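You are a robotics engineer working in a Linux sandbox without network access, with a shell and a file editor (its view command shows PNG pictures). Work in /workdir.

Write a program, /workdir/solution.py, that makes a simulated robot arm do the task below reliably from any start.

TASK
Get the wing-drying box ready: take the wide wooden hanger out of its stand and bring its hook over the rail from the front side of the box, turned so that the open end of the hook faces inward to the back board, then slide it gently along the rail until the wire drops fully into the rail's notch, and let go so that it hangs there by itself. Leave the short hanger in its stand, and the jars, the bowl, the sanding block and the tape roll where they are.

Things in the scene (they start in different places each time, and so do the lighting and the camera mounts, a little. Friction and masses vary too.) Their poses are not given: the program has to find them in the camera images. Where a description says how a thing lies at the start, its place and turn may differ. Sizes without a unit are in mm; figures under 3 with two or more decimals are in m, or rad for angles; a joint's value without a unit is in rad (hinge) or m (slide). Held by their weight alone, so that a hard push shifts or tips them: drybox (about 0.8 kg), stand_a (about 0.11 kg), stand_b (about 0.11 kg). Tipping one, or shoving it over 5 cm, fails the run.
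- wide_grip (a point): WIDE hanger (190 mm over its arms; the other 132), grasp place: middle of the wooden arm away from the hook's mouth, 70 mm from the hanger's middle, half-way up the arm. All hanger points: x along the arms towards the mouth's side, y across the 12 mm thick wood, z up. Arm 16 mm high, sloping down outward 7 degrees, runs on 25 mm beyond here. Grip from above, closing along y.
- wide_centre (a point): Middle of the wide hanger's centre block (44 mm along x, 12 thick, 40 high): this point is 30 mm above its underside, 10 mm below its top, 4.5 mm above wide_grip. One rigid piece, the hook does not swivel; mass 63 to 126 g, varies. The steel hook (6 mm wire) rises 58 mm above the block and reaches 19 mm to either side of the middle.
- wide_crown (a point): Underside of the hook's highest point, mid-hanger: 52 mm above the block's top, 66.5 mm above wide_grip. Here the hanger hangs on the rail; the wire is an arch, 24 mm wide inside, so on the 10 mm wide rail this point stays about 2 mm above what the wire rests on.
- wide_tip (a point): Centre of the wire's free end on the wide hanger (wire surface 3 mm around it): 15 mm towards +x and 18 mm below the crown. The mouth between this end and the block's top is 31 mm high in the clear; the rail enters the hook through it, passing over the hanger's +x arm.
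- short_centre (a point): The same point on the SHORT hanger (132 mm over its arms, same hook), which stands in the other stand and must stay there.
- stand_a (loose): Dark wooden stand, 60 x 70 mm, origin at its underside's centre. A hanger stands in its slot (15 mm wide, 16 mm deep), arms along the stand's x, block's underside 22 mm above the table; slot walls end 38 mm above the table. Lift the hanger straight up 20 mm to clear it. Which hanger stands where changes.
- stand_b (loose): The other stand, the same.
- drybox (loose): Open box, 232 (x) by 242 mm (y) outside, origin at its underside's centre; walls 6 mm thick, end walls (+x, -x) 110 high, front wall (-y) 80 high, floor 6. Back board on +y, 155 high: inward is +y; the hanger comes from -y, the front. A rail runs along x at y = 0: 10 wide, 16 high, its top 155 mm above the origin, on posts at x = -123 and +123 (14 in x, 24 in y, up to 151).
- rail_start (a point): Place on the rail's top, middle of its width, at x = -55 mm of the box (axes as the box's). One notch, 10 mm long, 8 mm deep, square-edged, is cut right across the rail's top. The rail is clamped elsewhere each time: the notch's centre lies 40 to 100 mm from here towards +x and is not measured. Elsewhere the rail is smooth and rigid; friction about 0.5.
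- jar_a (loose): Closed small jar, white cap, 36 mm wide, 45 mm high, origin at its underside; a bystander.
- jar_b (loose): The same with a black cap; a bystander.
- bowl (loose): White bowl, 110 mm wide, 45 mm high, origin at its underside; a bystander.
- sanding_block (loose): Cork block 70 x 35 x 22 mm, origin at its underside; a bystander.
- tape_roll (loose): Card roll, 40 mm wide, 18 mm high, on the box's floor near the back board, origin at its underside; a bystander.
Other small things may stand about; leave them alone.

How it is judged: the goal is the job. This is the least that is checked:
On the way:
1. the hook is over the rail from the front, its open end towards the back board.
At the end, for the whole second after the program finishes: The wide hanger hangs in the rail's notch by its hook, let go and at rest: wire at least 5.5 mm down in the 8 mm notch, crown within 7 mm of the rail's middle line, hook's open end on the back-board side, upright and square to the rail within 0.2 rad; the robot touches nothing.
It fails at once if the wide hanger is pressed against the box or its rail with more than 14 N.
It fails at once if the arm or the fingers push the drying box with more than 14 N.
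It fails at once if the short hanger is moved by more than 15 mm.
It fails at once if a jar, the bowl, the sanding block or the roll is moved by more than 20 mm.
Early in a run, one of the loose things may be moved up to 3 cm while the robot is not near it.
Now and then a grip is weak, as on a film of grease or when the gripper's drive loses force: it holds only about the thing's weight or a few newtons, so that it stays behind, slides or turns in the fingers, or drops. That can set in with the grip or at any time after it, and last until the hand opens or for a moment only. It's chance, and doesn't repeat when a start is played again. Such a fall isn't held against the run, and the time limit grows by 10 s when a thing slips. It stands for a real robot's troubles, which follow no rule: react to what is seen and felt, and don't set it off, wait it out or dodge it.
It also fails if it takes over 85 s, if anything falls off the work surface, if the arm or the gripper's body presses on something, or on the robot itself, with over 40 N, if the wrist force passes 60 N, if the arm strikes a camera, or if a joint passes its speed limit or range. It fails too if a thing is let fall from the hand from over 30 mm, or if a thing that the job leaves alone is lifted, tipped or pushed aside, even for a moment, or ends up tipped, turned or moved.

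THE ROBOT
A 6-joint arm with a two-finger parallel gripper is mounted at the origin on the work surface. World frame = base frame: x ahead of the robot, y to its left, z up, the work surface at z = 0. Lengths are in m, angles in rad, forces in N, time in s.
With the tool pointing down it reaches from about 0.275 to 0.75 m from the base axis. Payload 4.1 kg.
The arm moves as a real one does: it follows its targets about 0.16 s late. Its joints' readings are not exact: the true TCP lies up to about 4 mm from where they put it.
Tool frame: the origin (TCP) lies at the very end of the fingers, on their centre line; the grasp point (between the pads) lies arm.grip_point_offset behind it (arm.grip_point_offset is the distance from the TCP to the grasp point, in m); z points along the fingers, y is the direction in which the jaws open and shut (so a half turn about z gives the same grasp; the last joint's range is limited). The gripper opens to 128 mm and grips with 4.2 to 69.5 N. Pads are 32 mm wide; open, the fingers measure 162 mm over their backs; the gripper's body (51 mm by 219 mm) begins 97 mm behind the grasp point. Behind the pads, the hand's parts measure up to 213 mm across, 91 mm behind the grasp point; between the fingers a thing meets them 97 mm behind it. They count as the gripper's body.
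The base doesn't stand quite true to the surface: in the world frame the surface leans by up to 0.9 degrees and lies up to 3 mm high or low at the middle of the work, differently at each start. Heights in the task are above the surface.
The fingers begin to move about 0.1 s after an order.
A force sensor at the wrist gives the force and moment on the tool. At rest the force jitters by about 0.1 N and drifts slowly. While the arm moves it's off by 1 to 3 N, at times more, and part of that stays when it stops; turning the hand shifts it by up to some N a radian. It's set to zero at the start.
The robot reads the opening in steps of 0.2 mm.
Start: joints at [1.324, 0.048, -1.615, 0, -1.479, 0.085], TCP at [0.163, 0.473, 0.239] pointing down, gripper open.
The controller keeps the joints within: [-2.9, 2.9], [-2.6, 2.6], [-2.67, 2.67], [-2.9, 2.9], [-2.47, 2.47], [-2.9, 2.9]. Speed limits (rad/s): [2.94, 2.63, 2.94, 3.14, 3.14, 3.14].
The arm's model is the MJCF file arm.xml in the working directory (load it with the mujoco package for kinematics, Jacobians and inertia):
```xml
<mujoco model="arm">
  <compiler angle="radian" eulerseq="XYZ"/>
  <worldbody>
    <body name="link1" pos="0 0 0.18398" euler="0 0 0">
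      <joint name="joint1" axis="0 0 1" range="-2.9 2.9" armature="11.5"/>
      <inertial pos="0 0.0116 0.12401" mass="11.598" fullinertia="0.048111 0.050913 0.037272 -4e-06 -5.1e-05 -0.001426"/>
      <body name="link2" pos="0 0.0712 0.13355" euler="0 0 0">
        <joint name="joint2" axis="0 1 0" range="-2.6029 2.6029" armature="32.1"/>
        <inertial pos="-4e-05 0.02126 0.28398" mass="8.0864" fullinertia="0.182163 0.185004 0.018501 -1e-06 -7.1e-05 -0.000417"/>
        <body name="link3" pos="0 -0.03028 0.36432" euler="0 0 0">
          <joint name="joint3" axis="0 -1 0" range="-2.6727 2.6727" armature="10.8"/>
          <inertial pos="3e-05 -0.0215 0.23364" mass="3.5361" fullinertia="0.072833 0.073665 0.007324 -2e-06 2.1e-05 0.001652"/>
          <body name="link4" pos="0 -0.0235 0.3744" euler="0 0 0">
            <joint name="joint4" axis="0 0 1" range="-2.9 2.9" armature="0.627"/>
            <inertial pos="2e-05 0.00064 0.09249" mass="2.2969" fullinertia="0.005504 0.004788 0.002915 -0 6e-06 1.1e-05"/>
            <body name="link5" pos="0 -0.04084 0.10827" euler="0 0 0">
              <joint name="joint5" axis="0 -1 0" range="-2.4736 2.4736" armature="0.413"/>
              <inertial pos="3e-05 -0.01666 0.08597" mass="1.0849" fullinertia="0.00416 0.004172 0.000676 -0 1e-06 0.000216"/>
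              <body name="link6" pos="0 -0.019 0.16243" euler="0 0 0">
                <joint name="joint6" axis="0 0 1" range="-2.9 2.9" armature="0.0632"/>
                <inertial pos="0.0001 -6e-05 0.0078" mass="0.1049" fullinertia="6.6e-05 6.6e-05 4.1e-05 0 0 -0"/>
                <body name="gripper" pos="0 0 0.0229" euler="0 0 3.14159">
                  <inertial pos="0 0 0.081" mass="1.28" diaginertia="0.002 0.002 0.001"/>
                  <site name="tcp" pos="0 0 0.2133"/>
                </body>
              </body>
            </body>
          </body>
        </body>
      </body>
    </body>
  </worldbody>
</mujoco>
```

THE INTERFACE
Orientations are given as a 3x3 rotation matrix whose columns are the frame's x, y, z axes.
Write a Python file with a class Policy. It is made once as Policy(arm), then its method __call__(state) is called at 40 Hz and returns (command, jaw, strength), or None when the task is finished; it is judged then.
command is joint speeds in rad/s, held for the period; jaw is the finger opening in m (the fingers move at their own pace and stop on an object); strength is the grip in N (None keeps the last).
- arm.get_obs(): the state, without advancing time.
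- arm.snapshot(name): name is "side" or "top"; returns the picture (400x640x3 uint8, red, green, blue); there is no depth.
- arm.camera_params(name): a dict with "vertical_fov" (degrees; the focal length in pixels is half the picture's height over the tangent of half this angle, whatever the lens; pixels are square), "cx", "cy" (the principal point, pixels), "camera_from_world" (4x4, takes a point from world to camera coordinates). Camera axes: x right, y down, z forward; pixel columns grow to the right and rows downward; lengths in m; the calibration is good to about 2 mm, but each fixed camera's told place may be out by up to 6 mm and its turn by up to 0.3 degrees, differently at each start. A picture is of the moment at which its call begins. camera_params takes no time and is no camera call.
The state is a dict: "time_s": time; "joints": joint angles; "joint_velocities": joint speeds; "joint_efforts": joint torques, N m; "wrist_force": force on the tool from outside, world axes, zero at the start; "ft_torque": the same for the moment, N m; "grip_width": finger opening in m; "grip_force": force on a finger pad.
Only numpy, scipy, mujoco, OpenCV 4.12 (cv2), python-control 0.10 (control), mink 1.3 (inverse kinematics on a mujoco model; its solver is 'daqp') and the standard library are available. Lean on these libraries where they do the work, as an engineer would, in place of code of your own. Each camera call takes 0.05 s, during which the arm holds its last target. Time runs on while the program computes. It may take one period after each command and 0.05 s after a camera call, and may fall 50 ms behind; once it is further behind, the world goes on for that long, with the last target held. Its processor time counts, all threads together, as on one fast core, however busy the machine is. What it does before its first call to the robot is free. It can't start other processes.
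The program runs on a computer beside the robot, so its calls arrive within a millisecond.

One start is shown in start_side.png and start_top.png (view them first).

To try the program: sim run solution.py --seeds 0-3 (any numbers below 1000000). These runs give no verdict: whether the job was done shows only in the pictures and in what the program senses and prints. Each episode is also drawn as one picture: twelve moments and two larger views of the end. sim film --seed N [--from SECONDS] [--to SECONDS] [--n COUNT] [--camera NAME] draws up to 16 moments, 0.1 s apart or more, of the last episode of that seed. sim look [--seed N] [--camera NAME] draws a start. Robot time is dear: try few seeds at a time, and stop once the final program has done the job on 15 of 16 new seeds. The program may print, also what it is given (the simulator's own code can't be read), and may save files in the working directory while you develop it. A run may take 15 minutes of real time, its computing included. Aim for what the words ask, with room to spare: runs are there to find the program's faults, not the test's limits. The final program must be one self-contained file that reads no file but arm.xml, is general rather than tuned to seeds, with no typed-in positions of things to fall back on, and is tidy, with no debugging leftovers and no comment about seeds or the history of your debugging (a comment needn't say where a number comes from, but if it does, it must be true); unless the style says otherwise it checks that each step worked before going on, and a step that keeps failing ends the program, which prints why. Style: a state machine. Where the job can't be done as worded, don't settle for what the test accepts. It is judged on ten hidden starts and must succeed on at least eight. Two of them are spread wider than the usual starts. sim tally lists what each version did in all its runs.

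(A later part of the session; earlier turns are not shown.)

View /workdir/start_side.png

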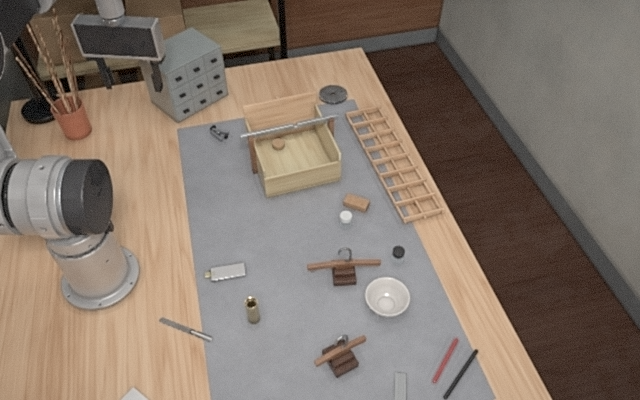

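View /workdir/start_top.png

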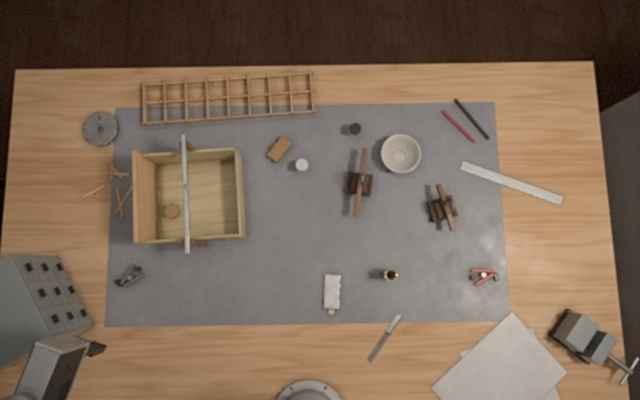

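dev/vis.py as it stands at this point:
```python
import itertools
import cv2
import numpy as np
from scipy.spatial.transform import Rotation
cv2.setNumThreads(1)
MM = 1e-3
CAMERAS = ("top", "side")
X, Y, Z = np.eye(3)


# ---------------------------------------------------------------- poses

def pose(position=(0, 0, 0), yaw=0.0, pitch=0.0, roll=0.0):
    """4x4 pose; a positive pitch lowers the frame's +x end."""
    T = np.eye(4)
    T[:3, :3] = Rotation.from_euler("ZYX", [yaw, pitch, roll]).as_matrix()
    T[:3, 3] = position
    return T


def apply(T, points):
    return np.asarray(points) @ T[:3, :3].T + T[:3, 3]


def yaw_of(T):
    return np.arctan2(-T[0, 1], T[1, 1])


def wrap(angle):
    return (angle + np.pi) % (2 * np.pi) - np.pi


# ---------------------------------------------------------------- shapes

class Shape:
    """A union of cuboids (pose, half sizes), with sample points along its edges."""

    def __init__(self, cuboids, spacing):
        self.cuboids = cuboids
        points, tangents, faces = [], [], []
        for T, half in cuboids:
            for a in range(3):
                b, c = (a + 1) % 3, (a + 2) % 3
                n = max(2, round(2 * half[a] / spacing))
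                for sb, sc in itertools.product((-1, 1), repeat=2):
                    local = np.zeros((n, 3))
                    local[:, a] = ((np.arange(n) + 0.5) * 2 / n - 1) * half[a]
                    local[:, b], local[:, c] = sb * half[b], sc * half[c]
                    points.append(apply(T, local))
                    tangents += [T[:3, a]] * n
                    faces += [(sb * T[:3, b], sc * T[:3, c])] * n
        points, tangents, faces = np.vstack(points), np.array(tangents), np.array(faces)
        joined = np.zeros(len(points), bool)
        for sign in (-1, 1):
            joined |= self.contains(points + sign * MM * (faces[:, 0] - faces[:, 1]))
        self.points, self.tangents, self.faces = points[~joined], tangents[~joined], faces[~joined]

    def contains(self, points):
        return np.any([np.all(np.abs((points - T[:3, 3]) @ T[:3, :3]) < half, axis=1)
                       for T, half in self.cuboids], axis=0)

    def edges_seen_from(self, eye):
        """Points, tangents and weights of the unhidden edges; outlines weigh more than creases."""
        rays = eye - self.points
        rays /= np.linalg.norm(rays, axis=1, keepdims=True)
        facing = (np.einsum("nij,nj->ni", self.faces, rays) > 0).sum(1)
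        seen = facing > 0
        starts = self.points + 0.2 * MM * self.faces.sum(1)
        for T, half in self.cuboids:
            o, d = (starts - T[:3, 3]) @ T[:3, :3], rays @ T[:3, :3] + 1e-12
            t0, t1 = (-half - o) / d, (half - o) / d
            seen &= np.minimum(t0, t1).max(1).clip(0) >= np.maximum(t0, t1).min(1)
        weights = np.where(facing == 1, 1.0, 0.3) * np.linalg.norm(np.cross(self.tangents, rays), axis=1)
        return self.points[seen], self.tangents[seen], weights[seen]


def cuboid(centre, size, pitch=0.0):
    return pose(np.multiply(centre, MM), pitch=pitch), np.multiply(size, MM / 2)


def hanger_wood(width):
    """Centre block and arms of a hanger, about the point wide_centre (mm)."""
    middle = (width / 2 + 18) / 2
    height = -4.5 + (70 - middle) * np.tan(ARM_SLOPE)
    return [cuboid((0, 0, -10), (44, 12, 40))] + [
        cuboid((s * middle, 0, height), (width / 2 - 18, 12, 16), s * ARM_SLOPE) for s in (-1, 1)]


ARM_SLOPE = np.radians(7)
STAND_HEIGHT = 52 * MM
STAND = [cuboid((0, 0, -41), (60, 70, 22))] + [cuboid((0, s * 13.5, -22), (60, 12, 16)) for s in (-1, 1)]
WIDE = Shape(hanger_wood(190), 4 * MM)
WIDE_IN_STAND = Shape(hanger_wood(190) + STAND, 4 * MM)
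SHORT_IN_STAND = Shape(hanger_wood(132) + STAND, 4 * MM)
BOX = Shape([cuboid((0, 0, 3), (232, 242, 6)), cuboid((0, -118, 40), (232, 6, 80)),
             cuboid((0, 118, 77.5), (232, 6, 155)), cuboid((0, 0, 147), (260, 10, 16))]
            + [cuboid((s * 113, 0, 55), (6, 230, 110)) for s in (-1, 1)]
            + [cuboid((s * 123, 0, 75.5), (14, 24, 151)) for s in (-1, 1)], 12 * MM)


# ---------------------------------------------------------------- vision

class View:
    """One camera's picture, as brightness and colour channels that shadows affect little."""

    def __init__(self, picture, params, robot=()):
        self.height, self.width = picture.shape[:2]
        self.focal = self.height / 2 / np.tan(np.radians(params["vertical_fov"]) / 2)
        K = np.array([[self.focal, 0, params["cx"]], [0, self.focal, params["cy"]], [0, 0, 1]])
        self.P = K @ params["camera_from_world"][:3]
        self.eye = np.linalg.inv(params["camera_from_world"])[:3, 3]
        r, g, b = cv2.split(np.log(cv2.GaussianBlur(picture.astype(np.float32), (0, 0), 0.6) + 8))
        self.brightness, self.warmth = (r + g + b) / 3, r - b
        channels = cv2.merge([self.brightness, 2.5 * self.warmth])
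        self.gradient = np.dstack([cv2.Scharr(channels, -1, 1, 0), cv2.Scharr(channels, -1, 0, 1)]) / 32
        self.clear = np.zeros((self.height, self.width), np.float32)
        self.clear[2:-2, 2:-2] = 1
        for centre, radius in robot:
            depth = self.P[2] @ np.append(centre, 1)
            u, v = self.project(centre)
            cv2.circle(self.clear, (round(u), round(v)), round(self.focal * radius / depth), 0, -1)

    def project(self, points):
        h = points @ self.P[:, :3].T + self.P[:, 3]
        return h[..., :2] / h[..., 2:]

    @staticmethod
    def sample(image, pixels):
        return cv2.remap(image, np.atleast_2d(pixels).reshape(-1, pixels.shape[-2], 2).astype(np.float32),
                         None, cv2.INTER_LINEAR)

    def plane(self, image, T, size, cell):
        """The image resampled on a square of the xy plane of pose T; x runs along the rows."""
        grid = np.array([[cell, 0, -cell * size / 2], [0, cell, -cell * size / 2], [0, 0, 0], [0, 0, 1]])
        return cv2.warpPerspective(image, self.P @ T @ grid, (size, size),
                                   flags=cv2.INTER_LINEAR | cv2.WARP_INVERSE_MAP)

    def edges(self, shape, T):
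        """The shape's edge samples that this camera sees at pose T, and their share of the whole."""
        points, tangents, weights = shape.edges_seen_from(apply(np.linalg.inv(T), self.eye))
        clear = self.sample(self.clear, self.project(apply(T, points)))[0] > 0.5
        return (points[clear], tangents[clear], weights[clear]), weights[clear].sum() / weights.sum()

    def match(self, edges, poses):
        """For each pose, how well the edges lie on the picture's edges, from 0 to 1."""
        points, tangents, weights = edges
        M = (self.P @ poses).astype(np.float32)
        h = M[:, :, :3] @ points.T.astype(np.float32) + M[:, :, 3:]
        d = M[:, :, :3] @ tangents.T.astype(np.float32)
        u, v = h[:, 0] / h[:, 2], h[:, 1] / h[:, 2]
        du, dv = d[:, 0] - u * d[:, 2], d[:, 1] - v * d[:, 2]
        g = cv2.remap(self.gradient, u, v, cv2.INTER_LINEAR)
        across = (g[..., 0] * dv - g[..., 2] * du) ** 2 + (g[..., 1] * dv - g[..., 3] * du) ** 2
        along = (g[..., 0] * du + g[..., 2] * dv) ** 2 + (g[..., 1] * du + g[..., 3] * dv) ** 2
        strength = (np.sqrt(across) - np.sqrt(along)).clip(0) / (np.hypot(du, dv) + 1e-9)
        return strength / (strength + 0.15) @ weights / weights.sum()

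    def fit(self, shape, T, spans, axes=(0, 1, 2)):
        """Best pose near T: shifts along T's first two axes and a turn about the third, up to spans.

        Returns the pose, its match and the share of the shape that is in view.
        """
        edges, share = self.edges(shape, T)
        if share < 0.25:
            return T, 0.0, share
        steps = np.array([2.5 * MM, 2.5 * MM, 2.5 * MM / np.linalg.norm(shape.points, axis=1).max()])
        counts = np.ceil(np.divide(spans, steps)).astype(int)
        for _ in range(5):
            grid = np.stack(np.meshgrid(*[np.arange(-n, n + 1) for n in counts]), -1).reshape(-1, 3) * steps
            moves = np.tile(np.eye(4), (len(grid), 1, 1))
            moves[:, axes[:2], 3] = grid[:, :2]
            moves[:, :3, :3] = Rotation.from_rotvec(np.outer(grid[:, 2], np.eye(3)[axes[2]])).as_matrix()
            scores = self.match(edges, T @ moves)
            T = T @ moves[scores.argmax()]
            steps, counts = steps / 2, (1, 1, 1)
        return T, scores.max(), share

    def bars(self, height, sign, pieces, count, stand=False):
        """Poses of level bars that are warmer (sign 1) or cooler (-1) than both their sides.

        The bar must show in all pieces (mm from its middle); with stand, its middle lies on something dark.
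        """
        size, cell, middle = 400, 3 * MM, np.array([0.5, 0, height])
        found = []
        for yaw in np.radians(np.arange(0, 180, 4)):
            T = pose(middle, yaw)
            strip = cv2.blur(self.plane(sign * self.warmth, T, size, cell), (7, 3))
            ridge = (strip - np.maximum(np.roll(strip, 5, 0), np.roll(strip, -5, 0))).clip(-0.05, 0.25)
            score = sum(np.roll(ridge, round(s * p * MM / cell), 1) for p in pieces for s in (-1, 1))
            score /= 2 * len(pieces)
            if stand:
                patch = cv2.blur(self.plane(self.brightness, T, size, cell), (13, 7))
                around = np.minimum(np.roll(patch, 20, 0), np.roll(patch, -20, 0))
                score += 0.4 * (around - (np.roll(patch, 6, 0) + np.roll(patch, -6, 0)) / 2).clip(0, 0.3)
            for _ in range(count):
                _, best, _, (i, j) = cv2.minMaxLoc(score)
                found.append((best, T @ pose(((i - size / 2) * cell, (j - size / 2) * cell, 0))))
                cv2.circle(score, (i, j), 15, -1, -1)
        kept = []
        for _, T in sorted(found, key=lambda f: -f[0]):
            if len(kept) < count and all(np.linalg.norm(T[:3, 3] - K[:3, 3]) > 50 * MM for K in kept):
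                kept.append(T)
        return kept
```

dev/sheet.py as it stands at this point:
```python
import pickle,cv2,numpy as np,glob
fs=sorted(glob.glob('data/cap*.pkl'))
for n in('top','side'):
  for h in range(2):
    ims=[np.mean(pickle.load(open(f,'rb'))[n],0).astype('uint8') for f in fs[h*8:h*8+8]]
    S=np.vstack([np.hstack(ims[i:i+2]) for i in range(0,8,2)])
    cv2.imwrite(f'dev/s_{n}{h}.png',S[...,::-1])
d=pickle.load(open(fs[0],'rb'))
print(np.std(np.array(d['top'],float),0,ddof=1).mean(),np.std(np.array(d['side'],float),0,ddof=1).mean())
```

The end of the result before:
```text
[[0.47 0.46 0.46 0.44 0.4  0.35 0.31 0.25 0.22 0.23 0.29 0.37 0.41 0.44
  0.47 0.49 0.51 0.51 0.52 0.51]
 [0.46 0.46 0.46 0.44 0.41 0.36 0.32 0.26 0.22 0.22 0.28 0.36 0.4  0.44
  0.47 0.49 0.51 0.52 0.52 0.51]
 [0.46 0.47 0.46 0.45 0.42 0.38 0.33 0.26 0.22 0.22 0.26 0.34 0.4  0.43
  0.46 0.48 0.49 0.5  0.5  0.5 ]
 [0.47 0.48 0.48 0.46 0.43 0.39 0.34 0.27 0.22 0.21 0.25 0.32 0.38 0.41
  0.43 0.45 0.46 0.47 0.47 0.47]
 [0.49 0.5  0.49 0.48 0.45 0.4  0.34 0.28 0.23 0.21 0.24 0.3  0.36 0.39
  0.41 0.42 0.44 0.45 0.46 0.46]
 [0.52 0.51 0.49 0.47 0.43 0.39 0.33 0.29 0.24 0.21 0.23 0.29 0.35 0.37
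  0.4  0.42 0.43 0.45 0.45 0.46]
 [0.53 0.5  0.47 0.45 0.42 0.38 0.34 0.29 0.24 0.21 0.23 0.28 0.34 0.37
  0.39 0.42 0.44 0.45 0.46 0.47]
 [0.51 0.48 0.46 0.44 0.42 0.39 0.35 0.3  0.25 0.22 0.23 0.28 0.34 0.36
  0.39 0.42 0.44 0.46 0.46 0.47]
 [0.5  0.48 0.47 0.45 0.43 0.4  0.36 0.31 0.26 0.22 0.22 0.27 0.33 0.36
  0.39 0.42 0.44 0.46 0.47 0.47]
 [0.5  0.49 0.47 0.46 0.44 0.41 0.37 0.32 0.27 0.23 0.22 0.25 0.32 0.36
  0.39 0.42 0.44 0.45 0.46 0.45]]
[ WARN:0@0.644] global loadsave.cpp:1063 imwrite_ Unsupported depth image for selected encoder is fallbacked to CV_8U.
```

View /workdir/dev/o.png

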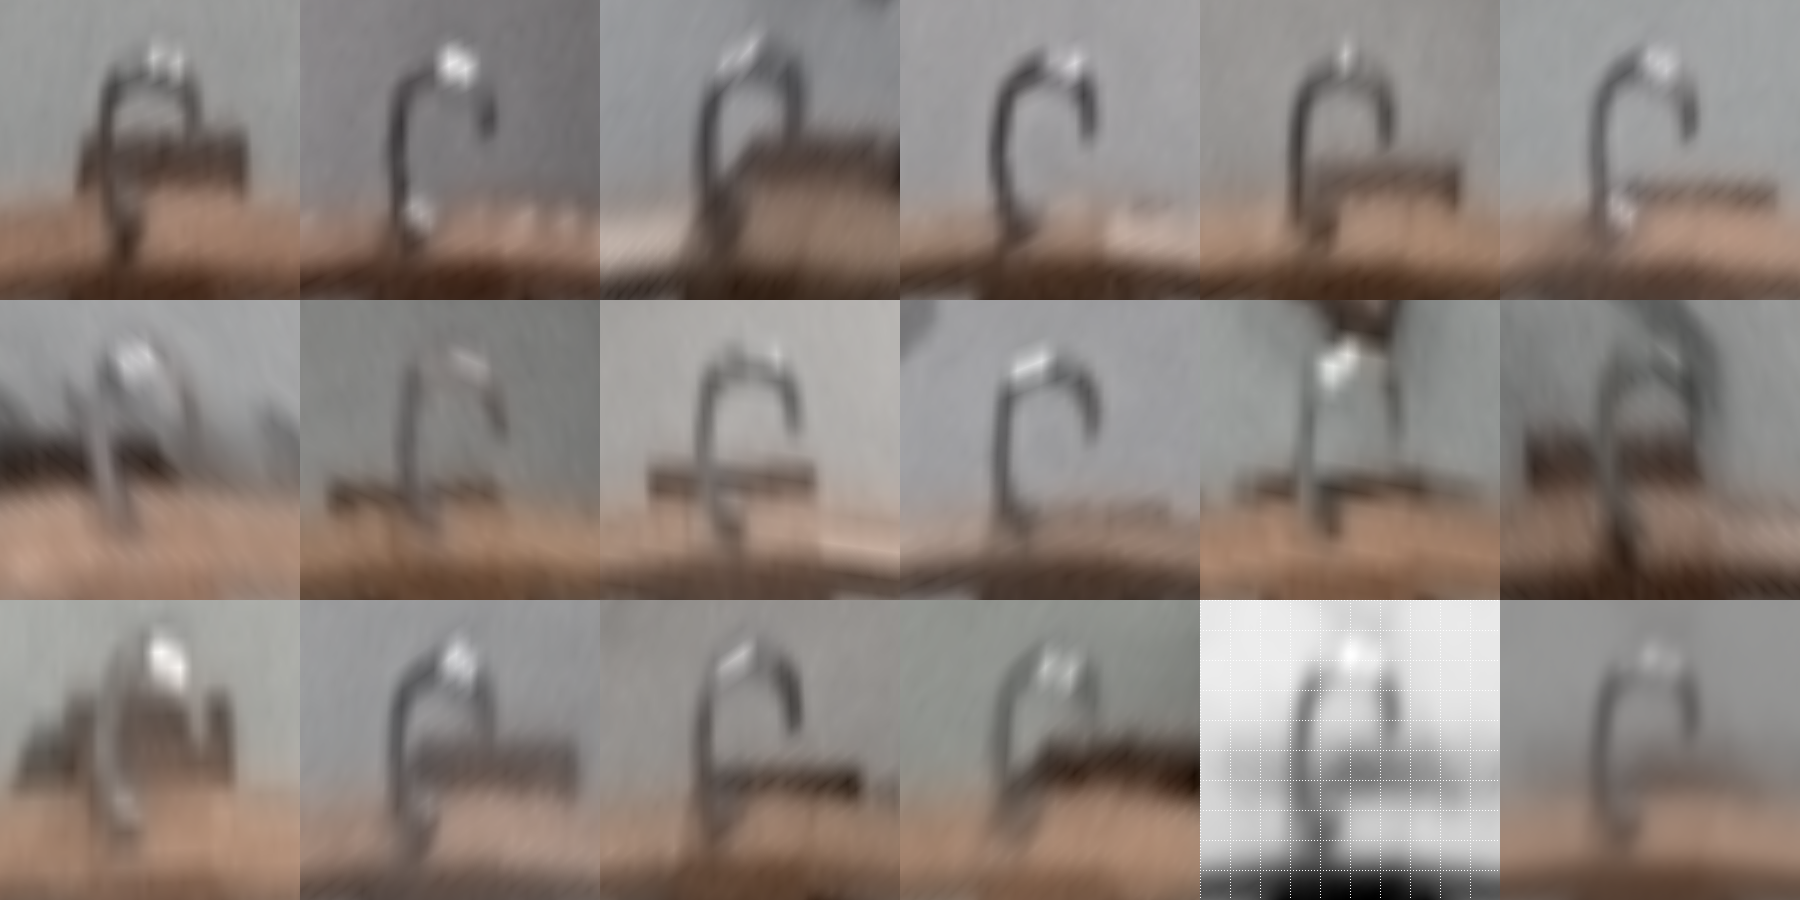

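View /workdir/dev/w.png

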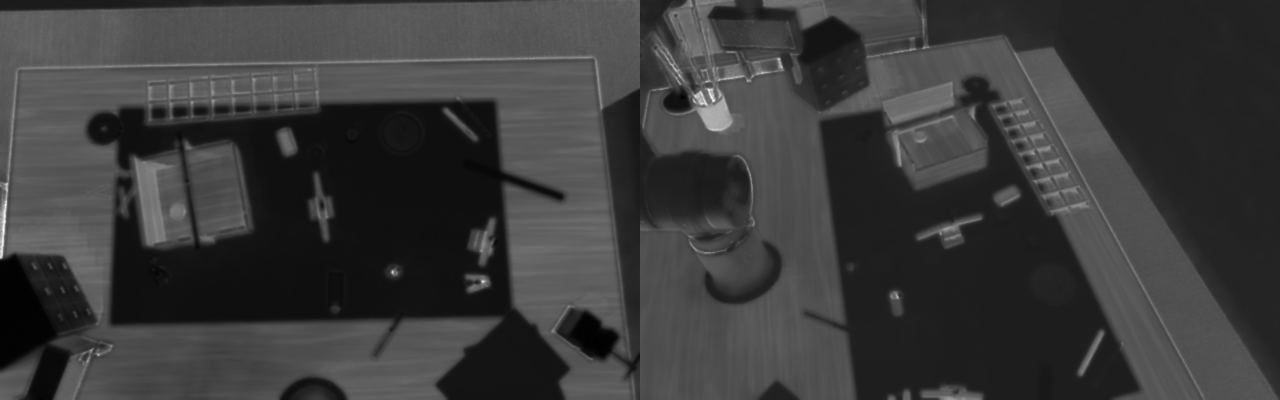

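```bash
cd /workdir; python - <<'E'
s=open('dev/vis.py').read()
s=s.replace('''        found = []
        for yaw''','''        u, v = (np.mgrid[:size, :size][::-1] - size / 2) * cell
        found = []
        for yaw''').replace('''            for _ in range(count):
                _, best''','''            base = apply(np.linalg.inv(T), (0, 0, 0))
            score[np.abs(np.hypot(u - base[0], v - base[1]) - 0.55) > 0.3] = -1
            for _ in range(count):
                _, best''').replace('''            score = sum(np.roll(ridge, round(s * p * MM / cell), 1) for p in pieces for s in (-1, 1))
            score /= 2 * len(pieces)
''','''            parts = [np.roll(ridge, round(s * p * MM / cell), 1) for p in pieces for s in (-1, 1)]
            score = (np.mean(parts, axis=0) + np.min(parts, axis=0)) / 2
''')
s+='''
    def stem_evidence(self, T):
        """Positive if the hook's stem stands on the -x side of the hanger at T, negative if on the +x side."""
        x, z = np.meshgrid(np.arange(-24, 25), np.arange(10, 38, 2))
        pixels = self.project(apply(T, np.dstack([x, 0 * x, z]) * MM))
        if not self.sample(self.clear, pixels).all():
            return 0.0
        brightness, warmth = (self.sample(image, pixels) for image in (self.brightness, self.warmth))
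        light, cool = (cv2.blur(image[:, 6:-6] - (image[:, :-12] + image[:, 12:]) / 2, (1, 3))
                       for image in (brightness, -warmth))
        line = (np.abs(light) + 2 * cool.clip(0)).mean(0)
        return line[1:7].max() - line[-7:-1].max()
'''
open('dev/vis.py','w').write(s)
E
cat > dev/tv2.py <<'E'
import sys,pickle,glob,time
sys.path.insert(0,'dev')
from vis import *
for f in sorted(glob.glob('data/cap*.pkl')):
    d=pickle.load(open(f,'rb'))
    ims={n:np.mean(d[n][:3],0) for n in CAMERAS}
    V={n:View(ims[n],d[n+'_p']) for n in CAMERAS}
    res=[]
    for T in V['top'].bars(.057,1,(45,58),4,True):
        T[2,3]=STAND_HEIGHT
        a=V['top'].fit(WIDE_IN_STAND,T,(.025,.005,.07));b=V['top'].fit(SHORT_IN_STAND,T,(.025,.005,.07))
        a=max(a,b,key=lambda r:r[1]);sh=SHORT_IN_STAND if a is b else WIDE_IN_STAND
        a2=V['side'].fit(sh,a[0],(.015,.02,.03))
        sg=-np.sign(a[0][0,0])
        res.append(('S' if a is b else 'W',round(a[1],2),round(a2[1],2),round(sg*V['top'].stem_evidence(a[0]),2),round(sg*V['side'].stem_evidence(a2[0]),2)))
    print(f,[tuple(map(str,r)) for r in res[:3]],[(T[:2,3]*1e3).round() for T in V['top'].bars(.155,-1,(10,30,50,70,90),2)])
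E
OMP_NUM_THREADS=1 python dev/tv2.py | tr -d "'"
```

```text
data/cap00.pkl [(W, 0.45, 0.48, 0.13, 0.12), (S, 0.47, 0.47, 0.05, 0.02), (S, 0.28, 0.3, -0.08, 0.02)] [array([545., 138.]), array([798., 151.])]
data/cap01.pkl [(S, 0.39, 0.3, 0.13, 0.3), (W, 0.42, 0.47, 0.06, 0.35), (S, 0.24, 0.26, -0.02, -0.11)] [array([570., 303.]), array([342., 570.])]
data/cap02.pkl [(W, 0.43, 0.43, 0.16, 0.28), (S, 0.38, 0.42, 0.18, 0.16), (W, 0.29, 0.28, 0.31, 0.0)] [array([568., 239.]), array([793., 130.])]
data/cap03.pkl [(W, 0.47, 0.47, -0.05, 0.36), (S, 0.46, 0.45, 0.02, 0.16), (S, 0.12, 0.0, 0.0, 0.0)] [array([592., 240.]), array([789., 244.])]
data/cap04.pkl [(W, 0.45, 0.48, 0.05, 0.3), (S, 0.41, 0.46, 0.03, 0.23), (W, 0.26, 0.29, 0.03, 0.14)] [array([640., 244.]), array([581., 253.])]
data/cap05.pkl [(W, 0.4, 0.42, -0.02, 0.24), (S, 0.41, 0.37, 0.13, 0.22), (W, 0.18, 0.15, -0.1, 0.12)] [array([623., 173.]), array([677., 163.])]
data/cap06.pkl [(W, 0.48, 0.41, 0.08, 0.26), (W, 0.25, 0.2, -0.06, 0.06), (W, 0.29, 0.14, 0.01, -0.02)] [array([500., 194.]), array([796., 199.])]
data/cap07.pkl [(W, 0.37, 0.46, 0.05, 0.09), (S, 0.37, 0.47, 0.07, 0.09), (W, 0.11, 0.0, 0.01, 0.0)] [array([524., 302.]), array([794., 187.])]
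data/cap08.pkl [(W, 0.49, 0.4, 0.06, 0.06), (S, 0.47, 0.39, -0.05, 0.25), (S, 0.2, 0.13, 0.05, 0.12)] [array([586., 209.]), array([ 587., -546.])]
data/cap09.pkl [(S, 0.44, 0.43, 0.06, 0.11), (W, 0.42, 0.45, 0.13, 0.27), (S, 0.12, 0.0, -0.01, 0.0)] [array([534., 148.]), array([482., 151.])]
data/cap10.pkl [(W, 0.42, 0.47, 0.04, 0.17), (S, 0.39, 0.44, 0.01, 0.08), (S, 0.13, 0.0, 0.16, 0.0)] [array([610., 221.]), array([ 577., -546.])]
data/cap11.pkl [(W, 0.4, 0.45, 0.17, 0.13), (S, 0.4, 0.46, 0.04, 0.14), (S, 0.18, 0.05, -0.02, 0.08)] [array([538., 193.]), array([798., 248.])]
data/cap12.pkl [(W, 0.44, 0.39, 0.16, 0.14), (S, 0.43, 0.35, 0.14, 0.06), (S, 0.17, 0.25, 0.1, -0.04)] [array([387., 276.]), array([779., 250.])]
data/cap13.pkl [(W, 0.43, 0.37, 0.05, 0.16), (S, 0.37, 0.33, -0.09, 0.16), (W, 0.12, 0.0, -0.01, 0.0)] [array([629., 270.]), array([ 576., -561.])]
data/cap14.pkl [(S, 0.37, 0.42, 0.05, 0.28), (W, 0.41, 0.43, 0.25, 0.18), (S, 0.13, 0.0, 0.06, 0.0)] [array([630., 106.]), array([ 577., -555.])]
data/cap15.pkl [(W, 0.38, 0.46, 0.13, 0.05), (S, 0.35, 0.44, 0.04, 0.24), (S, 0.14, 0.17, -0.01, -0.03)] [array([477., 152.]), array([ 578., -543.])]
```

```bash
cd /workdir; cat > dev/tv3.py <<'E'
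import sys,pickle,glob,time
sys.path.insert(0,'dev')
from vis import *
def ev(v,T):
    out=[]
    for zs,xs,w in(((6,20),(8,14),6),((10,30),(11,17),6),((20,40),(13,18),5)):
        x, z = np.meshgrid(np.arange(-26, 27), np.arange(zs[0],zs[1]+1, 2))
        px = v.project(apply(T, np.dstack([x, 0 * x, z]) * MM))
        b,wa=(v.sample(i,px) for i in(v.brightness,v.warmth))
        xx=np.arange(-26+w,27-w);L=(xx>=-xs[1])&(xx<=-xs[0]);R=L[::-1]
        rb=b[:,w:-w]-(b[:,:-2*w]+b[:,2*w:])/2;rw=-(wa[:,w:-w]-(wa[:,:-2*w]+wa[:,2*w:])/2)
        if zs[0]==20:
            l=np.abs(rb).mean(0);out.append(l[L].max()-l[R].max())
        else:
            l=rw.mean(0);out.append(l[L].max()-l[R].max())
            l=-wa[:,w:-w].mean(0);out.append(l[L].mean()-l[R].mean())
    return np.array(out)
np.set_printoptions(precision=2,suppress=True,linewidth=200)
for f in sorted(glob.glob('data/cap*.pkl')):
    d=pickle.load(open(f,'rb'))
    V={n:View(np.mean(d[n][:3],0),d[n+'_p']) for n in CAMERAS}
    for T in V['top'].bars(.057,1,(45,58),2,True):
        T[2,3]=STAND_HEIGHT
        a=V['top'].fit(WIDE_IN_STAND,T,(.025,.005,.07));b=V['top'].fit(SHORT_IN_STAND,T,(.025,.005,.07))
        a=max(a,b,key=lambda r:r[1]);sh=SHORT_IN_STAND if a is b else WIDE_IN_STAND
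        a2=V['side'].fit(sh,a[0],(.015,.02,.03))
        sg=-np.sign(a[0][0,0])
        print(f[-6:-4],'S' if a is b else 'W',sg*ev(V['top'],a[0]),sg*ev(V['side'],a2[0]))
E
OMP_NUM_THREADS=1 python dev/tv3.py
```

```text
00 W [ 0.07  0.09  0.07  0.15 -0.01] [0.03 0.04 0.04 0.06 0.11]
00 S [0.03 0.1  0.02 0.1  0.04] [ 0.03  0.12  0.03  0.17 -0.03]
01 S [0.1  0.26 0.08 0.25 0.01] [0.1  0.17 0.1  0.15 0.13]
01 W [0.   0.08 0.01 0.08 0.03] [0.06 0.11 0.04 0.06 0.34]
02 W [-0.01 -0.02  0.02  0.02  0.12] [-0.    0.06 -0.    0.14  0.27]
02 S [0.05 0.1  0.   0.07 0.15] [0.02 0.13 0.02 0.17 0.16]
03 W [ 0.03  0.15  0.02  0.15 -0.06] [0.03 0.03 0.02 0.02 0.38]
03 S [ 0.03  0.03 -0.03  0.01 -0.03] [0.03 0.02 0.02 0.03 0.25]
04 W [-0.01 -0.08  0.03  0.03 -0.01] [0.   0.   0.02 0.05 0.36]
04 S [ 0.02  0.06  0.03  0.11 -0.03] [0.03 0.07 0.02 0.07 0.22]
05 W [ 0.02  0.02  0.02 -0.   -0.04] [0.05 0.15 0.03 0.11 0.21]
05 S [0.04 0.07 0.06 0.06 0.02] [0.05 0.18 0.05 0.17 0.19]
06 W [0.05 0.19 0.05 0.2  0.02] [0.03 0.07 0.04 0.06 0.19]
06 W [ 0.02 -0.08  0.   -0.05 -0.08] [-0.02  0.11  0.01  0.11  0.05]
07 W [0.05 0.08 0.06 0.06 0.02] [0.06 0.08 0.03 0.04 0.12]
07 S [0.03 0.13 0.02 0.11 0.06] [0.1  0.11 0.08 0.1  0.09]
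08 W [0.06 0.08 0.02 0.04 0.03] [0.04 0.06 0.04 0.07 0.05]
08 S [-0.02  0.03  0.01  0.04 -0.06] [0.02 0.02 0.01 0.01 0.25]
09 S [ 0.01  0.04 -0.01  0.05  0.07] [0.01 0.08 0.01 0.15 0.1 ]
09 W [0.03 0.2  0.04 0.24 0.04] [0.01 0.03 0.   0.01 0.26]
10 W [0.01 0.02 0.01 0.07 0.05] [0.05 0.1  0.05 0.12 0.08]
10 S [0.03 0.09 0.02 0.11 0.  ] [0.04 0.12 0.02 0.08 0.11]
11 W [0.06 0.21 0.06 0.2  0.11] [ 0.03  0.04  0.05  0.07 -0.03]
11 S [ 0.02  0.08  0.02  0.1  -0.  ] [0.03 0.08 0.03 0.11 0.27]
12 W [0.09 0.08 0.03 0.02 0.13] [0.06 0.14 0.06 0.15 0.05]
12 S [0.1  0.11 0.06 0.09 0.07] [0.06 0.14 0.03 0.08 0.09]
13 W [0.02 0.05 0.01 0.08 0.03] [0.04 0.1  0.03 0.11 0.17]
13 S [-0.02  0.02  0.03  0.06 -0.08] [0.02 0.06 0.01 0.05 0.17]
14 S [0.04 0.12 0.05 0.11 0.04] [0.03 0.05 0.02 0.02 0.31]
14 W [-0.01 -0.03 -0.02  0.    0.19] [0.03 0.08 0.02 0.09 0.22]
15 W [ 0.01  0.03 -0.01  0.04  0.09] [0.02 0.11 0.01 0.2  0.08]
15 S [0.03 0.14 0.05 0.14 0.02] [ 0.01 -0.01 -0.   -0.02  0.27]
```

```bash
cd /workdir; python - <<'E'
s=open('dev/vis.py').read()
i=s.index('    def stem_evidence')
s=s[:i]+'''    def stem_evidence(self, T):
        """Positive if the hook's stem stands on the -x side of the hanger at T, negative if on the +x side."""
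        x, z = np.meshgrid(np.arange(-23, 24), np.arange(10, 41, 2))
        pixels = self.project(apply(T, np.dstack([x, 0 * x, z]) * MM))
        if not self.sample(self.clear, pixels).all():
            return 0.0
        warmth = self.sample(self.warmth, pixels[:11])
        light = self.sample(self.brightness, pixels[5:])
        line = np.abs(light[:, 5:-5] - (light[:, :-10] + light[:, 10:]) / 2).mean(0)
        return line[:6].max() - line[-6:].max() + warmth[:, -13:-6].mean() - warmth[:, 6:13].mean()
'''
s=s.replace('import itertools\nimport cv2\nimport numpy as np\nfrom scipy.spatial.transform import Rotation\n','''"""Hang the wide hanger in the notch of the drying box's rail."""
import itertools
from collections import deque

import cv2
import mujoco
import numpy as np
from scipy.spatial.transform import Rotation

''')
s+='''

class Sighting:
    """A thing standing on the table: its pose as fitted in each camera, and the pose fused from those."""

    MIN_MATCH = 0.25

    def __init__(self, shape, views, guess, spans):
        self.shape = shape
        T, match, _ = views["top"].fit(shape, guess, spans)
        self.fits = {"top": (T, match)}
        side, side_match, share = views["side"].fit(shape, T, (18 * MM, 22 * MM, 0.02))
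        if share > 0.6 and side_match > 0.6 * match:
            self.fits["side"] = (side, side_match)
        self.match = np.mean([match, side_match if share > 0.6 else match])
        self.pose = self.fuse(views)

    def fuse(self, views):
        """Least squares over the cameras' rays, with the table's nominal height as one more measurement."""
        T = self.fits["top"][0]
        information, moment = np.outer(Z, Z) / (3.5 * MM) ** 2, Z * T[2, 3] / (3.5 * MM) ** 2
        for name, (fitted, _) in self.fits.items():
            ray = fitted[:3, 3] - views[name].eye
            across = (np.eye(3) - np.outer(ray, ray) / (ray @ ray)) / (4 * MM) ** 2
            information, moment = information + across, moment + across @ fitted[:3, 3]
        turn = np.mean([wrap(yaw_of(fitted) - yaw_of(T)) for fitted, _ in self.fits.values()])
        return pose(np.linalg.solve(information, moment), turn) @ without_position(T)

    def turn_round(self):
        self.pose = self.pose @ pose(yaw=np.pi)
        self.fits = {name: (T @ pose(yaw=np.pi), match) for name, (T, match) in self.fits.items()}

    def follow(self, views):
        """Look whether the thing has been moved, and follow it. False if no camera finds it."""
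        moves, weights = [], []
        for name, (T, match) in self.fits.items():
            fitted, new_match, share = views[name].fit(self.shape, T, (3 * MM, 3 * MM, 0.01))
            if share > 0.4 and new_match < 0.85 * match:
                fitted, new_match, _ = views[name].fit(self.shape, T, (35 * MM, 35 * MM, 0.1))
                fitted, new_match, share = views[name].fit(self.shape, fitted, (5 * MM, 5 * MM, 0.1))
            if share > 0.4 and new_match > 0.7 * match:
                moves.append([*(fitted - T)[:2, 3], wrap(yaw_of(fitted) - yaw_of(T))])
                weights.append(share * (new_match / match) ** 4)
        if not moves:
            return False
        dx, dy, turn = np.average(moves, axis=0, weights=weights)

        def moved(T):
            return pose(T[:3, 3] + (dx, dy, 0), turn) @ without_position(T)

        self.pose = moved(self.pose)
        self.fits = {name: (moved(T), match) for name, (T, match) in self.fits.items()}
        return True


def best(sightings):
    found = max(sightings, key=lambda s: s.match, default=None)
    return found if found and found.match > Sighting.MIN_MATCH else None


def find_standing_hangers(views):
    """The wide and the short hanger in their stands (None if not seen), +x towards the mouth."""
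    wide, short = [], []
    for guess in views["top"].bars(STAND_HEIGHT + 5 * MM, 1, (42, 54), 4, stand=True):
        guess[2, 3] = STAND_HEIGHT
        as_wide, as_short = (Sighting(shape, views, guess, (35 * MM, 5 * MM, 0.09))
                             for shape in (WIDE_IN_STAND, SHORT_IN_STAND))
        if as_wide.match > as_short.match:
            wide.append(as_wide)
        else:
            short.append(as_short)
    wide = best(wide)
    if wide and sum(views[name].stem_evidence(T) for name, (T, _) in wide.fits.items()) < 0:
        wide.turn_round()
    return wide, best(short)


def find_box(views):
    rails = views["top"].bars(RAIL_TOP, -1, (10, 30, 50, 70, 90), 3)
    return best(Sighting(BOX, views, rail @ pose((0, 0, -RAIL_TOP), turn), (70 * MM, 5 * MM, 0.04))
                for rail in rails for turn in (0, np.pi))
'''
s=s.replace('''def yaw_of(T)''','''def without_position(T):
    T = T.copy()
    T[:3, 3] = 0
    return T


def yaw_of(T)''').replace('STAND_HEIGHT = 52 * MM\n','STAND_HEIGHT = 52 * MM\nRAIL_TOP = 155 * MM\n')
open('dev/vis.py','w').write(s)
E
cat > dev/ctl.py <<'E'


# ---------------------------------------------------------------- robot

DT = 1 / 40
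JOINT_RANGE = np.array([2.9, 2.6, 2.67, 2.9, 2.47, 2.9]) - 0.05
JOINT_SPEED = 0.7 * np.array([2.94, 2.63, 2.94, 3.14, 3.14, 3.14])


class Abort(Exception):
    """The job cannot go on."""


class Robot:
    """Kinematics, sensing and motions. A motion is a generator that yields once per control period."""

    def __init__(self, arm):
        self.arm = arm
        self.model = mujoco.MjModel.from_xml_path("arm.xml")
        self.data = mujoco.MjData(self.model)
        self.state = self.q = self.target = None
        self.speeds = np.zeros(6)
        self.jaw, self.strength = 0.128, None
        self.wrenches = deque(maxlen=40)

    def update(self, state):
        self.state = state
        self.speeds = np.zeros(6)
        self.tcp = self.kinematics(state["joints"])
        self.wrenches.append(np.concatenate([state["wrist_force"], state["ft_torque"]]))
        if self.q is None:
            self.q, self.target = np.array(state["joints"]), self.tcp

    def kinematics(self, q):
        self.data.qpos[:] = q
        mujoco.mj_kinematics(self.model, self.data)
        T = np.eye(4)
        T[:3, :3], T[:3, 3] = self.data.site_xmat[0].reshape(3, 3), self.data.site_xpos[0]
        return T

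    def wrench(self, periods):
        """Mean wrist force and moment over the last periods."""
        return np.mean(list(self.wrenches)[-periods:], axis=0)

    def look(self, frames=1):
        tcp = self.kinematics(self.state["joints"])
        joints = self.data.xpos[2:]
        spheres = [(p, radius) for a, b, radius in zip(joints, joints[1:], (0.09, 0.08, 0.075, 0.06, 0.05))
                   for p in np.linspace(a, b, 8)]
        spheres += [(apply(tcp, (0, y, z)), 0.04) for y in np.linspace(-0.09, 0.09, 7) for z in (-0.125, -0.17)]
        spheres += [(apply(tcp, (0, s * (self.state["grip_width"] / 2 + 0.008), z)), 0.02)
                    for s in (-1, 1) for z in np.linspace(-0.1, -0.01, 6)]
        return {name: View(np.mean([self.arm.snapshot(name) for _ in range(frames)], axis=0),
                           self.arm.camera_params(name), spheres) for name in CAMERAS}

    def aim(self, target):
        """Set this period's joint speeds so that the TCP's target becomes the given pose."""
        q, jacobian = self.q.copy(), np.zeros((6, 6))
        for _ in range(2):
            T = self.kinematics(q)
            mujoco.mj_comPos(self.model, self.data)
            mujoco.mj_jacSite(self.model, self.data, jacobian[:3], jacobian[3:], 0)
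            error = np.concatenate([(target - T)[:3, 3],
                                    Rotation.from_matrix(target[:3, :3] @ T[:3, :3].T).as_rotvec()])
            q += jacobian.T @ np.linalg.solve(jacobian @ jacobian.T + 1e-5 * np.eye(6), error)
        if np.any(np.abs(q) > JOINT_RANGE) or np.linalg.norm(error[:3]) > 30 * MM:
            raise Abort("a pose is out of the arm's reach")
        speeds = (q - self.q) / DT
        self.speeds = speeds / max(1, np.max(np.abs(speeds) / JOINT_SPEED))
        self.q, self.target = self.q + self.speeds * DT, target

    def nudge(self, shift):
        self.aim(pose(shift) @ self.target)

    def wait(self, seconds):
        for _ in range(round(seconds / DT)):
            yield

    @staticmethod
    def ramp(seconds):
        u = np.linspace(0, 1, max(round(seconds / DT), 4) + 1)[1:]
        return u - np.sin(2 * np.pi * u) / (2 * np.pi)

    def move(self, goal, speed):
        """Straight move at the given mean speed."""
        start = self.target
        shift = (goal - start)[:3, 3]
        turn = Rotation.from_matrix(goal[:3, :3] @ start[:3, :3].T).as_rotvec()
        distance = np.linalg.norm(shift)
        for u in self.ramp(max(distance / speed, 2.5 * np.sqrt(distance), np.linalg.norm(turn) / 0.6)):
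            T = pose(start[:3, 3] + u * shift)
            T[:3, :3] = Rotation.from_rotvec(u * turn).as_matrix() @ start[:3, :3]
            self.aim(T)
            yield

    @staticmethod
    def wrist_angle(T):
        """Approximate angle of the last joint with the tool at T, pointing about down."""
        return wrap(np.arctan2(T[1, 3], T[0, 3]) + 0.09 - yaw_of(T) - np.pi)

    def swing(self, goal, speed):
        """Move round the base's axis, turning the hand the way that its last joint's range allows."""
        start = self.target
        a, b = (np.array([np.hypot(T[0, 3], T[1, 3]), np.arctan2(T[1, 3], T[0, 3]), T[2, 3]]) for T in (start, goal))
        wrist_turn = self.wrist_angle(goal) - self.wrist_angle(start)
        yaw = b[1] - a[1] - wrist_turn
        tilt = Rotation.from_matrix((pose(yaw=yaw) @ start)[:3, :3].T @ goal[:3, :3]).as_rotvec()
        distance = np.linalg.norm((b - a) * (1, (a[0] + b[0]) / 2, 1))
        for u in self.ramp(max(distance / speed, 2.2 * np.sqrt(distance), abs(wrist_turn) / 0.95,
                               abs(b[1] - a[1]) / 0.9, np.linalg.norm(tilt) / 0.6)):
            radius, azimuth, height = a + u * (b - a)
            T = pose((radius * np.cos(azimuth), radius * np.sin(azimuth), height), u * yaw)
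            T[:3, :3] = T[:3, :3] @ start[:3, :3] @ Rotation.from_rotvec(u * tilt).as_matrix()
            self.aim(T)
            yield

    def touch(self, direction, reach, speed, force):
        """Advance until the given force opposes; returns the TCP's position there, or None."""
        yield from self.wait(0.35)
        zero = self.wrench(6)[:3]
        for _ in range(round(reach / speed / DT)):
            self.nudge(direction * speed * DT)
            yield
            if (zero - self.wrench(2)[:3]) @ direction > force:
                contact = self.tcp[:3, 3]
                self.nudge(direction * (direction @ (contact - self.target[:3, 3])))
                yield
                return contact
        return None


# ---------------------------------------------------------------- job

GRIP = np.array([-70, 0, -4.5]) * MM
JAW_OPEN = 42 * MM
STRENGTH = 60
CARRY_HEIGHT = 0.185


class Policy:
    def __init__(self, arm):
        self.robot = Robot(arm)
        self.pad_offset = arm.grip_point_offset
        self.machine = self.run()

    def __call__(self, state):
        self.robot.update(state)
        if next(self.machine, "finished") == "finished":
            return None
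        return self.robot.speeds, self.robot.jaw, self.robot.strength

    def run(self):
        self.step = self.survey
        try:
            while self.step:
                self.step = yield from self.step()
        except Abort as reason:
            print(f"gave up in state {self.step.__name__}: {reason}")

    def at(self, x, y, z):
        """TCP pose that puts the hanger's centre at this place in the box (mm), mouth to the back board."""
        return self.frame @ pose(np.array([x, y, z]) * MM, np.pi / 2) @ self.grasp

    def place(self, tcp):
        """Place of the hanger's centre in the box (mm) for this TCP pose."""
        return (np.linalg.inv(self.frame) @ tcp @ np.linalg.inv(self.grasp))[:3, 3] / MM

    def survey(self):
        yield
        views = self.robot.look(3)
        self.wide, self.short = find_standing_hangers(views)
        self.box = find_box(views)
        if not (self.wide and self.box):
            raise Abort("not seen")
        print(self.wide.pose[:3, 3], yaw_of(self.wide.pose), self.box.pose[:3, 3], yaw_of(self.box.pose))
        return self.approach

    def approach(self):
        robot = self.robot
        hung = self.box.pose @ pose(yaw=np.pi / 2)
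        options = [pose(GRIP - Z * self.pad_offset, turn, roll=np.pi) for turn in (0, np.pi)]
        self.grasp = min(options, key=lambda G: max(abs(robot.wrist_angle(T @ G)) for T in (self.wide.pose, hung)))
        robot.jaw, robot.strength = JAW_OPEN, STRENGTH
        yield from robot.swing(pose(Z * 0.18) @ self.wide.pose @ self.grasp, 0.45)
        yield from robot.wait(0.2)
        print('follow', self.wide.follow(robot.look()), self.wide.pose[:3, 3], yaw_of(self.wide.pose))
        yield from robot.move(pose(Z * 0.04) @ self.wide.pose @ self.grasp, 0.15)
        yield from robot.move(self.wide.pose @ self.grasp, 0.05)
        yield from robot.wait(0.5)
        return self.close

    def close(self):
        robot = self.robot
        self.empty = robot.wrench(10)
        robot.look()
        for jaw in np.linspace(JAW_OPEN, 8 * MM, 28):
            robot.jaw = jaw
            yield
        robot.jaw = 0
        yield from robot.wait(0.5)
        return self.lift

    def lift(self):
        robot = self.robot
        yield from robot.move(pose(Z * 0.03) @ robot.target, 0.04)
        yield from robot.wait(0.5)
        print('load', (robot.wrench(10) - self.empty).round(3))
        robot.look()
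        yield from robot.move(pose(Z * (CARRY_HEIGHT - STAND_HEIGHT - 0.03)) @ robot.target, 0.12)
        yield from robot.wait(0.5)
        print('load', (robot.wrench(10) - self.empty).round(3))
        print('follow', self.box.follow(robot.look()), self.box.pose[:3, 3], yaw_of(self.box.pose))
        return self.carry

    def carry(self):
        robot = self.robot
        self.frame = self.box.pose.copy()
        self.lane = -40
        yield from robot.swing(self.at(self.lane, -120, CARRY_HEIGHT / MM), 0.25)
        yield from robot.wait(0.5)
        print('load', (robot.wrench(10) - self.empty).round(3))
        robot.look()
        return self.touch_wall

    def touch_wall(self):
        robot = self.robot
        yield from robot.move(self.at(self.lane, -120, 124), 0.08)
        contact = yield from robot.touch(-Z, 0.03, 0.008, 1.2)
        if contact is None:
            raise Abort("no wall")
        error = self.place(robot.tcp)[2] - 110
        print('dz', error)
        self.frame = self.frame @ pose(Z * error * MM)
        return self.touch_rail

    def touch_rail(self):
        robot = self.robot
        yield from robot.move(self.at(self.lane, -120, 154.5), 0.08)
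        yield from robot.move(self.at(self.lane, -114, 154.5), 0.08)
        contact = yield from robot.touch(self.frame[:3, 1], 0.03, 0.008, 1.2)
        if contact is None:
            raise Abort("no rail")
        error = self.place(robot.tcp)[1] + 100
        print('dy', error)
        self.frame = self.frame @ pose(Y * error * MM)
        return self.thread

    def thread(self):
        robot = self.robot
        yield from robot.move(self.at(self.lane, -107, 154.5), 0.05)
        yield from robot.move(self.at(self.lane, -107, 121.5), 0.08)
        yield from robot.move(self.at(self.lane, 0, 121.5), 0.05)
        yield from robot.move(self.at(self.lane, 0, 101), 0.04)
        robot.look()
        return self.lower

    def lower(self):
        robot = self.robot
        yield from robot.wait(0.4)
        self.zero = robot.wrench(8)
        contact = yield from robot.touch(-Z, 0.014, 0.005, 1.2)
        print('on rail', self.place(robot.tcp))
        return self.slide

    def slide(self):
        robot = self.robot
        along = self.frame[:3, 0]
        top = self.place(robot.tcp)[2]
        while True:
            force = (robot.wrench(2) - self.zero)[:3]
            load = force[2]
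            ahead = 8 * np.clip((load - 0.5) / 0.8, 0, 1) * np.clip((2.5 + force @ along), -0.3, 1)
            down = np.clip(0.7 * (2 - load), -4, 4) + 3 * (load < 0.6)
            robot.nudge((along * ahead - Z * down) * MM * DT)
            yield
            x, _, z = self.place(robot.tcp)
            if x > 65:
                raise Abort("no notch")
            if z < top - 5 and load > 1.2:
                break
        print('notch', x, top - z)
        yield from robot.wait(0.5)
        return self.release

    def release(self):
        robot = self.robot
        robot.look()
        for jaw in np.linspace(10 * MM, JAW_OPEN, 28):
            robot.jaw = jaw
            yield
        yield from robot.wait(0.3)
        yield from robot.move(pose(Z * 0.14) @ robot.target, 0.12)
        yield from robot.move(pose(-Y * 0.25) @ robot.target, 0.3)
        yield from robot.wait(0.5)
        robot.look(2)
E
cat dev/vis.py dev/ctl.py > solution.py
cat > dev/tail.py <<'E'


import pickle as _pk, os as _os, time as _t
_P = Policy
class _Arm:
    def __init__(s, arm, pol): s.a, s.p, s.grip_point_offset = arm, pol, arm.grip_point_offset
    def camera_params(s, n): return s.a.camera_params(n)
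    def snapshot(s, n):
        im = s.a.snapshot(n); r = s.p.robot
        s.p.ims.append(dict(n=n, im=im, p=s.a.camera_params(n), st=r.state, step=s.p.step.__name__, tcp=r.tcp, grasp=getattr(s.p, 'grasp', None)))
        return im
class Policy(_P):
    def __init__(s, arm):
        s.L, s.ims, s.last = [], [], None
        _P.__init__(s, _Arm(arm, s))
    def __call__(s, st):
        try: out = _P.__call__(s, st)
        except Exception:
            import traceback; print(traceback.format_exc()); out = None
        r = s.robot; name = s.step.__name__ if s.step else 'end'
        if name != s.last: print(f"[{st['time_s']:.1f} {name}]"); s.last = name
        s.L.append(dict(st, step=name, tcp=r.tcp, target=r.target, frame=getattr(s, 'frame', np.eye(4))))
        if out is not None and '_fault' in globals(): out = _fault(s, st, out, name)
        if out is None:
            tag = '%03d' % (int(abs(s.ims[0]['p']['camera_from_world'][0, 3]) * 1e7) % 1000)
            _pk.dump((s.L, s.ims), open(f'data/run_{tag}.pkl', 'wb')); print('log', tag)
        return out
E
cat > dev/go.sh <<'E'
#!/bin/bash
cd /workdir; cat solution.py dev/tail.py $2 > dev/logged.py; sim run dev/logged.py --seeds $1
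E
chmod +x dev/go.sh
cat > dev/tv4.py <<'E'
import sys,pickle,glob,time
sys.path.insert(0,'.')
from solution import *
for f in sorted(glob.glob('data/cap*.pkl')):
    d=pickle.load(open(f,'rb'));t=time.process_time()
    V={n:View(np.mean(d[n][:3],0),d[n+'_p']) for n in CAMERAS}
    r=[*find_standing_hangers(V),find_box(V)]
    print(f[5:-4],[s and f"{(s.pose[:3,3]*1e3).round()} {np.degrees(yaw_of(s.pose)):.0f} {s.match:.2f} {len(s.fits)}" for s in r],round(time.process_time()-t,2))
E
OMP_NUM_THREADS=1 python dev/tv4.py
```

```text
cap00 ['[ 439. -405.   52.] 179 0.46 2', '[431. -87.  52.] 46 0.47 2', '[560. 138.   0.] -11 0.49 2'] 1.1
cap01 ['[547. -27.  49.] -173 0.45 2', '[ 444. -469.   49.] 162 0.34 2', '[584. 303.  -3.] 10 0.41 2'] 1.03
cap02 ['[ 442. -234.   52.] -149 0.43 2', '[ 416. -117.   51.] 48 0.40 2', '[556. 238.  -1.] -5 0.50 2'] 1.07
cap03 ['[570. -83.  53.] -174 0.47 2', '[ 441. -291.   52.] 162 0.46 2', '[592. 245.   1.] -5 0.48 2'] 0.96
cap04 ['[ 521. -284.   53.] -175 0.47 2', '[ 509. -101.   53.] 34 0.44 2', '[630. 250.   1.] -9 0.49 2'] 0.99
cap05 ['[ 464. -150.   53.] -161 0.41 2', '[ 479. -320.   52.] 50 0.39 2', '[646. 172.   0.] -10 0.42 2'] 1.01
cap06 ['[ 405. -211.   51.] 140 0.44 2', None, '[493. 193.  -2.] 7 0.41 2'] 1.03
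cap07 ['[ 417. -168.   54.] 154 0.41 2', '[ 548. -306.   53.] 153 0.42 2', '[523. 305.   1.] -3 0.41 2'] 0.97
cap08 ['[ 426. -249.   53.] 164 0.45 2', '[450. -79.  53.] 159 0.43 2', '[578. 211.  -0.] 6 0.43 2'] 0.94
cap09 ['[ 604. -124.   53.] -176 0.43 2', '[ 512. -303.   52.] 21 0.43 2', '[516. 153.   1.] -6 0.48 2'] 1.07
cap10 ['[ 528. -235.   52.] 159 0.45 2', '[ 561. -125.   53.] 6 0.41 2', '[609. 222.  -0.] -7 0.43 2'] 1.03
cap11 ['[ 496. -342.   51.] 141 0.43 2', '[ 552. -219.   52.] 14 0.43 2', '[529. 193.  -0.] -6 0.50 2'] 1.07
cap12 ['[ 429. -461.   52.] 170 0.42 2', '[ 404. -256.   53.] 169 0.39 2', '[393. 276.   0.] -11 0.40 2'] 0.92
cap13 ['[ 553. -305.   54.] -168 0.40 2', '[471. -27.  54.] 157 0.35 2', '[629. 276.   2.] -8 0.40 2'] 0.93
cap14 ['[ 425. -241.   50.] -168 0.42 2', '[ 489. -102.   51.] 17 0.40 2', '[634. 105.  -2.] 9 0.38 2'] 0.92
cap15 ['[ 579. -248.   51.] -160 0.42 2', '[423. -73.  51.] 163 0.40 2', '[464. 154.  -1.] -10 0.41 2'] 1.0
```

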